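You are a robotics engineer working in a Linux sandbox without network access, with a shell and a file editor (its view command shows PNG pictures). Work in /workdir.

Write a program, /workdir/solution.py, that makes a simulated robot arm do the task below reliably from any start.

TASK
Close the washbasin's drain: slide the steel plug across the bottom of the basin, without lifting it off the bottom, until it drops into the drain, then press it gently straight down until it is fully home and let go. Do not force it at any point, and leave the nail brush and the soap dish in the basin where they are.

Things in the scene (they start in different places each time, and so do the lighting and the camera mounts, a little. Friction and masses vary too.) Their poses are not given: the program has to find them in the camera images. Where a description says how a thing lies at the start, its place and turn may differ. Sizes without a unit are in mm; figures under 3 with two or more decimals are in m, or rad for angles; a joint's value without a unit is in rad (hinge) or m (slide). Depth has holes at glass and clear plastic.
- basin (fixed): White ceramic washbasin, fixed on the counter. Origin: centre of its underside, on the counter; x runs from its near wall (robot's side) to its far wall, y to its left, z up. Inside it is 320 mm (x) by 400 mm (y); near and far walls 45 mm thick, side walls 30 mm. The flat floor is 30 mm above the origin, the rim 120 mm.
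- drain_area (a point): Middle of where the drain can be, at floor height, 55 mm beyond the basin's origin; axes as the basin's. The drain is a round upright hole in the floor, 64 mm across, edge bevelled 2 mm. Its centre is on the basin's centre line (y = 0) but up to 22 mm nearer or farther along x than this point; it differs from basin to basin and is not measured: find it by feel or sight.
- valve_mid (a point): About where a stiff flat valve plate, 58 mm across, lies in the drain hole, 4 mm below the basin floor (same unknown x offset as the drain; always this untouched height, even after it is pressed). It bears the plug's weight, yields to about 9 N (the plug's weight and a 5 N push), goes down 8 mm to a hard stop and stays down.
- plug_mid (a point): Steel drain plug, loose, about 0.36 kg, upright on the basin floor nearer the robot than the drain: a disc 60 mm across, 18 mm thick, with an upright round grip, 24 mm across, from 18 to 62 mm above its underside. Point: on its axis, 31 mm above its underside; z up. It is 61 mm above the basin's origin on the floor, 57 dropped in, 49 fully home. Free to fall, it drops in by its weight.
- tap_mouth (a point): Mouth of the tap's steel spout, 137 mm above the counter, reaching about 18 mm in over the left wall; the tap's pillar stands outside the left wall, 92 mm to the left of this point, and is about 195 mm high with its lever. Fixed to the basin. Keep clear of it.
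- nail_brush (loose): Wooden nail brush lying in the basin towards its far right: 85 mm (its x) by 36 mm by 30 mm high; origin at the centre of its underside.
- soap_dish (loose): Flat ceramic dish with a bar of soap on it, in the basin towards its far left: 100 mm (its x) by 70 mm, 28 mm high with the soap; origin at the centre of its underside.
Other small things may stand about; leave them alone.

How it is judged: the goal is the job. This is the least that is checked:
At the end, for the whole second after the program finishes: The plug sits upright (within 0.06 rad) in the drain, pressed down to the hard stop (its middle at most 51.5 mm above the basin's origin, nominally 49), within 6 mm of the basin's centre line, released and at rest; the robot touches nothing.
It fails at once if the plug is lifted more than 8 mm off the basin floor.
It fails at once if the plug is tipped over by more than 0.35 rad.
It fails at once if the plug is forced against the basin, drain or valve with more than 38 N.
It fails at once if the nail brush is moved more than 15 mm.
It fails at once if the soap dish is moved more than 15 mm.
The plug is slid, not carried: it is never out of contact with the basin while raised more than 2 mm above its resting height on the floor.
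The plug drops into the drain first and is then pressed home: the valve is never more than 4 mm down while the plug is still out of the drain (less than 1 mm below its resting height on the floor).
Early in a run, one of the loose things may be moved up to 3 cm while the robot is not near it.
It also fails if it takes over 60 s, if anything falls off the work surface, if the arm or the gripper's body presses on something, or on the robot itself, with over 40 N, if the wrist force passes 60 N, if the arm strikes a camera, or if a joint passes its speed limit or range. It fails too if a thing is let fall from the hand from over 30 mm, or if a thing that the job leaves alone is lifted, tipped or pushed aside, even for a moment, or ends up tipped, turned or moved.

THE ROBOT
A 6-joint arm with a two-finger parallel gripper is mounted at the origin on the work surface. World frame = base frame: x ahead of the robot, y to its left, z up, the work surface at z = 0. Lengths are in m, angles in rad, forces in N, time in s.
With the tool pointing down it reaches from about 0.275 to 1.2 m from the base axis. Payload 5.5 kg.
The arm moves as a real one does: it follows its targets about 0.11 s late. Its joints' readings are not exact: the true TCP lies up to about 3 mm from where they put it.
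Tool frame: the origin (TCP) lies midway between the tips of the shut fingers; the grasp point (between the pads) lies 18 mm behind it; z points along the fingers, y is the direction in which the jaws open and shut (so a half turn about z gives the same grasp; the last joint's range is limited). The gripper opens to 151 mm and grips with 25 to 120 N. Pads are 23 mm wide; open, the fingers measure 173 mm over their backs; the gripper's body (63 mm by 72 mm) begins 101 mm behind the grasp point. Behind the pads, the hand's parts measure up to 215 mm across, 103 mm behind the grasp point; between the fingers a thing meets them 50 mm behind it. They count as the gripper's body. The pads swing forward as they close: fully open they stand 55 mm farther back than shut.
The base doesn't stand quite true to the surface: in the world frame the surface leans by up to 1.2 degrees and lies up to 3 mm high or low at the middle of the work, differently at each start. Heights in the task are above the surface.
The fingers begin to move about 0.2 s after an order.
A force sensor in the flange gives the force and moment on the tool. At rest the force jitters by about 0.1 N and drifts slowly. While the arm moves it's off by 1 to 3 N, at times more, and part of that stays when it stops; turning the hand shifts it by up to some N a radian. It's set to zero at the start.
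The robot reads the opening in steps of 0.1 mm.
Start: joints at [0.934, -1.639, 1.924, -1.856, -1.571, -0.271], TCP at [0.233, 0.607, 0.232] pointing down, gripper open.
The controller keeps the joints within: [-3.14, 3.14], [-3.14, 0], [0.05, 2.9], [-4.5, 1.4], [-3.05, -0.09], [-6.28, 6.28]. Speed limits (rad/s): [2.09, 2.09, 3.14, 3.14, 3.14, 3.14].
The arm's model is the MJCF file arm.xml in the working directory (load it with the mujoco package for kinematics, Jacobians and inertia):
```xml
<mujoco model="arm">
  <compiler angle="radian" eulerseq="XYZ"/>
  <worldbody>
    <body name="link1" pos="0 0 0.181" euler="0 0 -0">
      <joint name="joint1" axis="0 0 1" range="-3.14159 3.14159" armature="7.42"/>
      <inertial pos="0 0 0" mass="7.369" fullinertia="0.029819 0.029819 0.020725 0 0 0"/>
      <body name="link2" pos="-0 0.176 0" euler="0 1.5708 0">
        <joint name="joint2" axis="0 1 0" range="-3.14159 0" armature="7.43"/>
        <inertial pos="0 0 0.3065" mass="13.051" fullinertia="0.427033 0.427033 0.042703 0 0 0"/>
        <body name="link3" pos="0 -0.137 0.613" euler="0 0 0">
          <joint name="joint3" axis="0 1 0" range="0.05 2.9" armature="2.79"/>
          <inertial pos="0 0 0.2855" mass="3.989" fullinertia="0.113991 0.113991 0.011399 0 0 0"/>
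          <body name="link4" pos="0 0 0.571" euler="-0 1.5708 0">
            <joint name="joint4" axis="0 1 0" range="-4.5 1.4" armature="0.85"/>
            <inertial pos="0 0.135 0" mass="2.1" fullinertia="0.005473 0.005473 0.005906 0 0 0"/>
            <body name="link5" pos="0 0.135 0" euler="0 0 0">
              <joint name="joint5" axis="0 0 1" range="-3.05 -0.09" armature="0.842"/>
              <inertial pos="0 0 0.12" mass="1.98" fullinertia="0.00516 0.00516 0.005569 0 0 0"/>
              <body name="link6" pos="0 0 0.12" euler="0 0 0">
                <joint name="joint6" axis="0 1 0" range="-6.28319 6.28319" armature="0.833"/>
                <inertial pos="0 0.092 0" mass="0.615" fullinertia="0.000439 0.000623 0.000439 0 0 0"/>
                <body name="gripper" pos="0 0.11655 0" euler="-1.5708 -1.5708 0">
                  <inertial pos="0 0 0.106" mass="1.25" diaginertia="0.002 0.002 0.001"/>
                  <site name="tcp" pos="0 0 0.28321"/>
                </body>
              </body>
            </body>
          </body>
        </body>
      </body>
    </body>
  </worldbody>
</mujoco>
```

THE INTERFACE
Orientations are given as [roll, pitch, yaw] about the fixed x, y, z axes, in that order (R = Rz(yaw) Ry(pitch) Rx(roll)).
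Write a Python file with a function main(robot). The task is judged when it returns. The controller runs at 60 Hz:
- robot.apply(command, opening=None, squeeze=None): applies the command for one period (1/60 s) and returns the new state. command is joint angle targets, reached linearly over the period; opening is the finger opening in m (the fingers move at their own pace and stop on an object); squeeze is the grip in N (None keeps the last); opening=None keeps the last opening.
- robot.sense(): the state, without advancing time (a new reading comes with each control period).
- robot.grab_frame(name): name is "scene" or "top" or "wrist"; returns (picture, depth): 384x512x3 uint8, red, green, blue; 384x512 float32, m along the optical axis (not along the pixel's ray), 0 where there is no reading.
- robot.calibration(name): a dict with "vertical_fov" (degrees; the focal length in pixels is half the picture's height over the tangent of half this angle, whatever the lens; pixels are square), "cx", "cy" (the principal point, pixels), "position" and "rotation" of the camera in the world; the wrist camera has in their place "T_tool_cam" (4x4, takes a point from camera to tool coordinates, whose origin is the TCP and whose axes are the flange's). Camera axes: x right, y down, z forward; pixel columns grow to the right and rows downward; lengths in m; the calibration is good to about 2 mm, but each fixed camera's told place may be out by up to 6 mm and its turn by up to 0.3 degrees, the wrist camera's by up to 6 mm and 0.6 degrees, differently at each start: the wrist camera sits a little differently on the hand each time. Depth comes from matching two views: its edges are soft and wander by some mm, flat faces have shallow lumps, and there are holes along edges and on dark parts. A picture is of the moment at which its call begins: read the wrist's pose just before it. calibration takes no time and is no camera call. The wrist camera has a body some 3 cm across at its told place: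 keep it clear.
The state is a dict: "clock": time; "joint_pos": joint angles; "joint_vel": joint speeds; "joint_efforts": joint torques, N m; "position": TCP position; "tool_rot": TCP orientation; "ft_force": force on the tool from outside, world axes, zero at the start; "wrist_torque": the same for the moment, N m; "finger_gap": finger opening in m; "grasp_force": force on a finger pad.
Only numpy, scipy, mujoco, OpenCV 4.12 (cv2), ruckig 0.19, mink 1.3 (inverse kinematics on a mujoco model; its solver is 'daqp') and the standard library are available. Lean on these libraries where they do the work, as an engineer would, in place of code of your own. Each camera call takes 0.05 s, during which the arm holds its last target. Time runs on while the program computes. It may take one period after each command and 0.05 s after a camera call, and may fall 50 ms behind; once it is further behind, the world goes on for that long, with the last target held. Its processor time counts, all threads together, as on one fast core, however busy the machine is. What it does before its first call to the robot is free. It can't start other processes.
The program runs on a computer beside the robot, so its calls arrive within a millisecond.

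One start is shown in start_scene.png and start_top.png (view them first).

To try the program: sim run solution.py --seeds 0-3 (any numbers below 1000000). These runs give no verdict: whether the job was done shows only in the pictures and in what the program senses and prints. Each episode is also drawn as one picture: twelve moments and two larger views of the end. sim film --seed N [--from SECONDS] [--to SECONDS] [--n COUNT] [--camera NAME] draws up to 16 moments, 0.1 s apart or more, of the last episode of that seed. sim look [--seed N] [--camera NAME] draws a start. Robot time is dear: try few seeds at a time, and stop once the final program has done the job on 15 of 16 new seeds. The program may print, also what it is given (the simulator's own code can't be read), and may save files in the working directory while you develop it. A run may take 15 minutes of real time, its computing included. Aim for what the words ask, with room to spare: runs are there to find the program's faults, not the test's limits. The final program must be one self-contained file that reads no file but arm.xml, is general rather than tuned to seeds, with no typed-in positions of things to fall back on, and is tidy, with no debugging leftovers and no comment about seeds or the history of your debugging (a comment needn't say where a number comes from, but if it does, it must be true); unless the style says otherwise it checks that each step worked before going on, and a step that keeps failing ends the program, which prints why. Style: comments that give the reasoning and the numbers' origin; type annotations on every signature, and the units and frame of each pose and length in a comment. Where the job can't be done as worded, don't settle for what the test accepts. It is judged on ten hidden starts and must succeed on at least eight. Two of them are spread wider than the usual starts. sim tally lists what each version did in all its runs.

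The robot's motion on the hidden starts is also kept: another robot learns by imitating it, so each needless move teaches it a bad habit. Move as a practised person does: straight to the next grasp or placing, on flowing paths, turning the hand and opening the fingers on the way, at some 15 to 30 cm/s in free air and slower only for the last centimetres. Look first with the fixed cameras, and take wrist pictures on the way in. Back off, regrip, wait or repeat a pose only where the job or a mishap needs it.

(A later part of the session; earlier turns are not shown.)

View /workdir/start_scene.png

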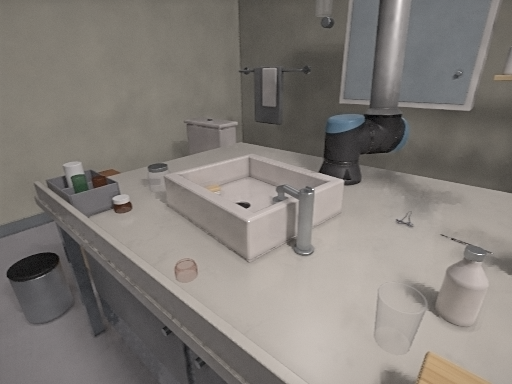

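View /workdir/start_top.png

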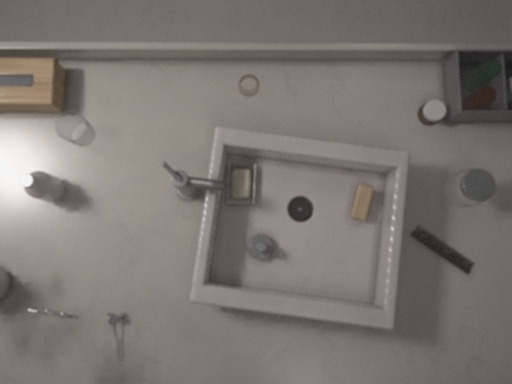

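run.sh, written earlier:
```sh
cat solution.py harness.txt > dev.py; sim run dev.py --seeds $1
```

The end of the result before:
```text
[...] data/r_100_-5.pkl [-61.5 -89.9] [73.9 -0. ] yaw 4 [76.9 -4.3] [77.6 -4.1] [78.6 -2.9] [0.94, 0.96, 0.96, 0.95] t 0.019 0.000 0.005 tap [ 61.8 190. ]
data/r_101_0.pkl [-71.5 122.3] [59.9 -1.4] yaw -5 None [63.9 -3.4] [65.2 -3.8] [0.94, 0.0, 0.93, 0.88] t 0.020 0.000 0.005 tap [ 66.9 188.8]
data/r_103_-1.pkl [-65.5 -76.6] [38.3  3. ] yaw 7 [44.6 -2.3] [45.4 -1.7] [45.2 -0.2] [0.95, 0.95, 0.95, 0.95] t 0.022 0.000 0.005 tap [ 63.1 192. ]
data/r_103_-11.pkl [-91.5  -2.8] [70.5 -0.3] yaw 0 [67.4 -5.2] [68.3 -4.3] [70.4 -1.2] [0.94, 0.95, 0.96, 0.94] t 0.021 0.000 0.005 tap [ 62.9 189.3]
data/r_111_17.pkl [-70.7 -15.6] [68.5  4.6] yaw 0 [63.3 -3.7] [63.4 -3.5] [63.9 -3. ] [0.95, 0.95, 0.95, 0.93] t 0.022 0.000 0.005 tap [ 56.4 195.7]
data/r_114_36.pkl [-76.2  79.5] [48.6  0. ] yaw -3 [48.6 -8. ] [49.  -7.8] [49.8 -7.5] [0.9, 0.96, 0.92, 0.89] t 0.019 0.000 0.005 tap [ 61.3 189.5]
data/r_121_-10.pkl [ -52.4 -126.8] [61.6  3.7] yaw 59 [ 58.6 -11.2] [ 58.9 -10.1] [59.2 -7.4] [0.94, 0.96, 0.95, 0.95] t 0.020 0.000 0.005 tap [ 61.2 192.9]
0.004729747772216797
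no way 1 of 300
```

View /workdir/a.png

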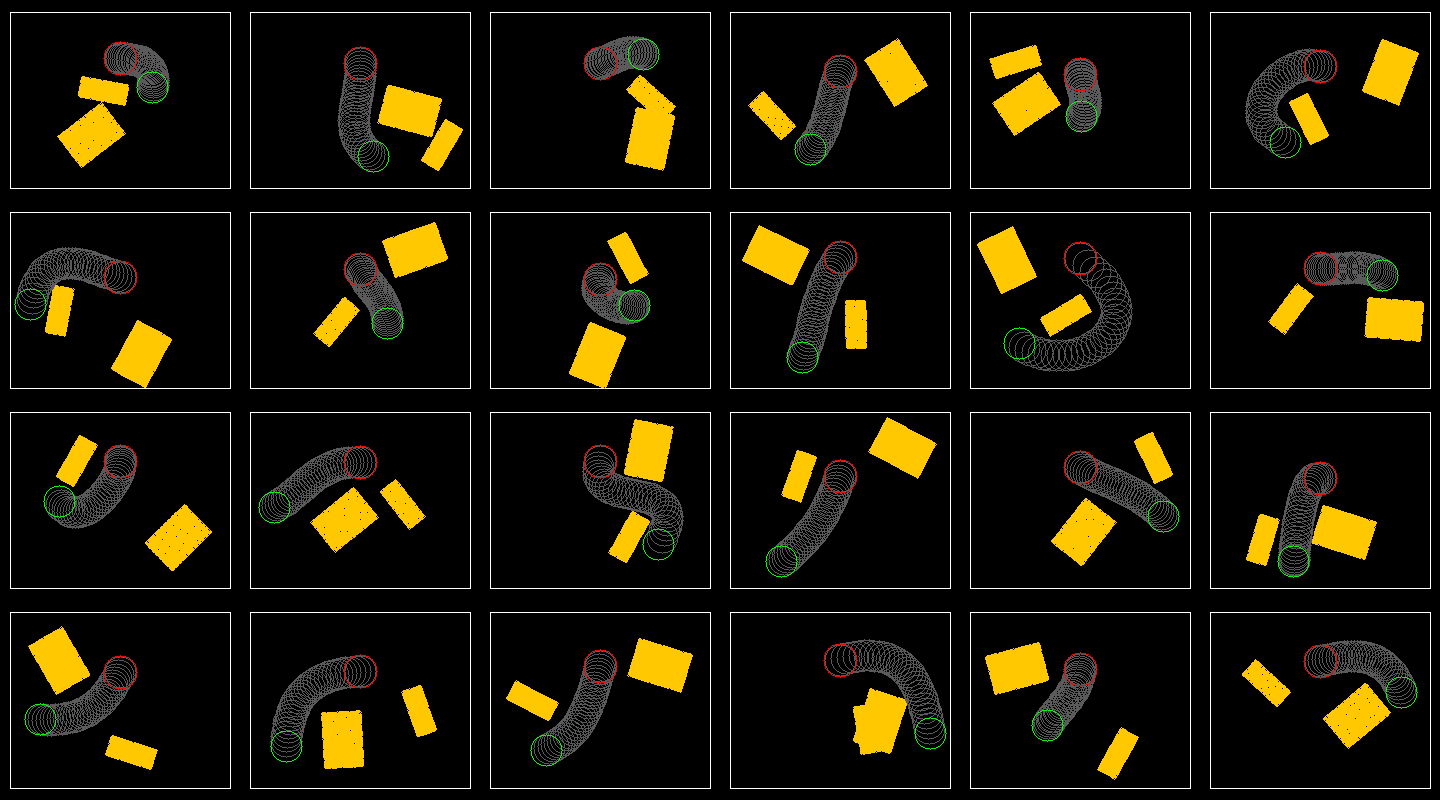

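```bash
cd /workdir; sh run.sh 7; sh run.sh 9-13
```

```text
seed 7: ran (10.35 s)
  peaks (forces smoothed over 0.04 s; joint_speed as a share of its limit): {'wrist_N': 12.9, 'joint_speed': 0.27}
  printed:
    The drain is closed: the plug is 12.1 mm down and released.
    key 120_-12 basin [ 0.604 -0.064] yaw -0.14
    drain [51.1  0.5]; spot_plug [ 75.3 -46. ]; mounting_error [ 0.4 -0.7  0. ]; plug [ 74.3 -49.4]; drain [51.4 -2.3]; find_clutter 1444; plug [ 74.3 -49.3]; drain [51.7 -1.8]; find_clutter 1407; plan_slide [ 74.3 -49.3  66.8 -33.4  59.2 -17.6  51.7  -1.8]; plug [ 74.3 -48. ]; drain [51.5 -0.9]; plug_depth [12.]; plug_depth [12.1]
      reach    0.07-4.33 Fz -4.6..2.6 lat 5.4 z 205.6->46.3 cpu 25
      grip     4.35-4.75 Fz -0.1..8.3 lat 2.9 z 46.1->46.0 cpu 1
      slide    4.77-6.10 Fz -4.4..6.0 lat 2.8 z 46.1->45.1 cpu 15
      drop_in  6.12-6.43 Fz -4.2..-3.3 lat 0.8 z 45.1->43.0 cpu 1
      press    6.45-7.67 Fz -3.3..12.3 lat 4.4 z 42.9->34.1 cpu 2
      let_go   7.73-7.98 Fz -2.7..13.2 lat 4.7 z 34.0->34.0 cpu 6
      follow   8.00-9.00 Fz -3.4..1.0 lat 1.5 z 34.0->130.0 cpu 2
seed 7 drawn, picture: /workdir/pics/film_16_7.png
1 run
seed 9: ran (11.37 s)
  peaks (forces smoothed over 0.04 s; joint_speed as a share of its limit): {'wrist_N': 12.6, 'joint_speed': 0.28}
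  printed:
    The drain is closed: the plug is 12.1 mm down and released.
    key 125_-6 basin [ 0.626 -0.034] yaw 0.14
    drain [64.6 -0.3]; spot_plug [-98.1 120.1]; mounting_error [1.7 2.9 0. ]; plug [-105.7  117.5]; drain [57.3 -9.2]; find_clutter 1022; plug [-105.7  118. ]; drain [56.9 -7.9]; find_clutter 1496; plan_slide [-105.7  118.   -51.5   76.     2.7   34.1   56.9   -7.9]; plug [ 2.1 34.7]; drain [57.7 -5.6]; plug_depth [12.1]; plug_depth [12.1]
      reach    0.07-3.48 Fz -6.0..2.8 lat 6.0 z 199.0->33.0 cpu 30
      grip     3.50-3.90 Fz 0.0..7.6 lat 1.7 z 32.7->32.6 cpu 1
      slide    3.92-6.95 Fz -4.3..5.9 lat 4.1 z 32.6->31.8 cpu 19
      drop_in  6.97-7.30 Fz -4.8..-3.8 lat 1.5 z 31.8->29.6 cpu 1
      press    7.32-8.63 Fz -4.6..11.6 lat 4.9 z 29.4->20.5 cpu 1
      let_go   8.70-8.95 Fz -3.0..12.0 lat 4.8 z 20.5->20.3 cpu 4
      follow   8.97-10.02 Fz -2.8..1.6 lat 1.9 z 20.3->130.0 cpu 1
seed 10: ran (10.2 s)
  peaks (forces smoothed over 0.04 s; joint_speed as a share of its limit): {'wrist_N': 13.0, 'joint_speed': 0.29}
  printed:
    The drain is closed: the plug is 12.0 mm down and released.
    key 110_13 basin [0.551 0.068] yaw -0.16
    drain [56.  1.]; spot_plug [-56.    6.4]; mounting_error [-2.2 -3.2  0. ]; plug [-55.4   7.1]; drain [55.2 -0.5]; find_clutter 1625; plug [-55.3   7.2]; drain [55.6 -0.5]; find_clutter 2676; plan_slide [-55.3   7.2 -18.3   4.6  18.6   2.1  55.6  -0.5]; plug [-13.6   4.5]; drain [56.  -0.3]; plug_depth [12.]; plug_depth [12.]
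      reach    0.07-3.45 Fz -6.4..3.7 lat 5.8 z 185.6->30.0 cpu 33
      grip     3.47-3.85 Fz -0.2..7.8 lat 1.4 z 29.8->29.7 cpu 1
      slide    3.87-5.85 Fz -4.4..5.4 lat 4.1 z 29.8->29.3 cpu 17
      drop_in  5.87-6.22 Fz -4.7..-4.0 lat 1.2 z 29.3->26.9 cpu 1
      press    6.23-7.45 Fz -4.3..12.4 lat 5.0 z 26.8->18.0 cpu 1
      let_go   7.52-7.77 Fz -2.4..13.4 lat 4.8 z 18.0->17.9 cpu 3
      follow   7.78-8.85 Fz -1.9..2.0 lat 2.6 z 17.9->130.0 cpu 1
seed 11: ran (11.6 s)
  peaks (forces smoothed over 0.04 s; joint_speed as a share of its limit): {'wrist_N': 14.01, 'joint_speed': 0.38}
  printed:
    The drain is closed: the plug is 12.1 mm down and released.
    key 108_-7 basin [ 0.544 -0.037] yaw -0.23
    drain [41.6 -0.9]; spot_plug [ -95.5 -128. ]; mounting_error [-3.7  2.8  0. ]; plug [ -93.9 -130.5]; drain [ 49.2 -10.9]; find_clutter 625; plug [ -93.6 -129.1]; drain [48.9 -8.6]; find_clutter 1496; plan_slide [ -93.6 -129.1  -46.1  -88.9    1.4  -48.8   48.9   -8.6]; plug [ -3.5 -55. ]; drain [49.2 -3.3]; plug_depth [12.1]; plug_depth [12.1]
      reach    0.07-4.07 Fz -4.6..2.2 lat 6.0 z 212.3->35.3 cpu 30
      grip     4.08-4.47 Fz -0.1..9.2 lat 2.7 z 35.2->35.1 cpu 1
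      slide    4.48-7.30 Fz -4.5..6.4 lat 3.9 z 35.1->35.0 cpu 14
      drop_in  7.32-7.67 Fz -4.3..-3.6 lat 0.7 z 35.0->32.6 cpu 1
      press    7.68-8.87 Fz -3.9..12.0 lat 4.7 z 32.5->23.8 cpu 1
      let_go   8.93-9.18 Fz -3.4..12.8 lat 4.8 z 23.8->23.7 cpu 3
      follow   9.20-10.25 Fz -3.3..1.1 lat 1.5 z 23.7->130.0 cpu 1
seed 12: ran (10.1 s)
  peaks (forces smoothed over 0.04 s; joint_speed as a share of its limit): {'wrist_N': 12.96, 'joint_speed': 0.26}
  printed:
    The drain is closed: the plug is 11.9 mm down and released.
    key 116_7 basin [0.584 0.039] yaw -0.16
    drain [52.5  0.2]; spot_plug [-29.4  62. ]; mounting_error [3.6 0.  0. ]; plug [-31.1  58.3]; drain [50.4 -6.7]; find_clutter 2235; plug [-30.7  59.5]; drain [51.1 -6.1]; find_clutter 2843; plan_slide [-30.7  59.5  -3.5  37.6  23.8  15.8  51.1  -6.1]; plug [-2.6 38.4]; drain [51.3 -5.9]; plug_depth [12.1]; plug_depth [11.9]
      reach    0.07-3.48 Fz -6.2..3.3 lat 6.3 z 208.9->38.5 cpu 26
      grip     3.50-3.90 Fz -0.3..7.2 lat 2.0 z 38.3->38.3 cpu 1
      slide    3.92-5.82 Fz -5.4..5.2 lat 3.5 z 38.4->37.6 cpu 17
      drop_in  5.83-6.15 Fz -4.9..-3.7 lat 0.9 z 37.5->35.4 cpu 1
      press    6.17-7.38 Fz -4.0..12.5 lat 4.3 z 35.3->26.4 cpu 1
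      let_go   7.45-7.70 Fz -2.8..12.8 lat 4.4 z 26.4->26.4 cpu 4
      follow   7.72-8.75 Fz -2.7..1.0 lat 1.9 z 26.4->130.0 cpu 1
seed 13: ran (10.52 s)
  peaks (forces smoothed over 0.04 s; joint_speed as a share of its limit): {'wrist_N': 13.73, 'joint_speed': 0.28}
  printed:
    The drain is closed: the plug is 11.9 mm down and released.
    key 121_-12 basin [ 0.607 -0.061] yaw -0.12
    drain [39.5 -0.7]; spot_plug [ 11.5 -56. ]; mounting_error [1.9 4.  0. ]; plug [  7.8 -66.2]; drain [37.1 -9.1]; find_clutter 1941; plug [  7.9 -65.3]; drain [37.4 -8.6]; find_clutter 2210; plan_slide [  7.9 -65.3  17.7 -46.4  27.6 -27.5  37.4  -8.6]; plug [  8.8 -64.8]; drain [37.  -8.1]; plug_depth [12.1]; plug_depth [11.9]
      reach    0.07-4.23 Fz -6.3..2.2 lat 5.6 z 190.0->33.0 cpu 18
      grip     4.25-4.65 Fz -0.0..6.5 lat 2.6 z 32.8->32.8 cpu 1
      slide    4.67-6.12 Fz -4.0..4.5 lat 2.8 z 32.8->31.9 cpu 12
      drop_in  6.13-6.47 Fz -4.0..-2.9 lat 1.2 z 31.9->29.7 cpu 1
      press    6.48-7.78 Fz -3.8..12.1 lat 4.6 z 29.6->20.6 cpu 2
      let_go   7.85-8.10 Fz -2.6..13.0 lat 4.5 z 20.6->20.5 cpu 5
      follow   8.12-9.17 Fz -3.3..0.5 lat 1.8 z 20.5->130.0 cpu 2
seed 9 drawn, picture: /workdir/pics/film_21_9.png
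seed 10 drawn, picture: /workdir/pics/film_21_10.png
seed 11 drawn, picture: /workdir/pics/film_21_11.png
seed 12 drawn, picture: /workdir/pics/film_21_12.png
seed 13 drawn, picture: /workdir/pics/film_21_13.png
5 run
```

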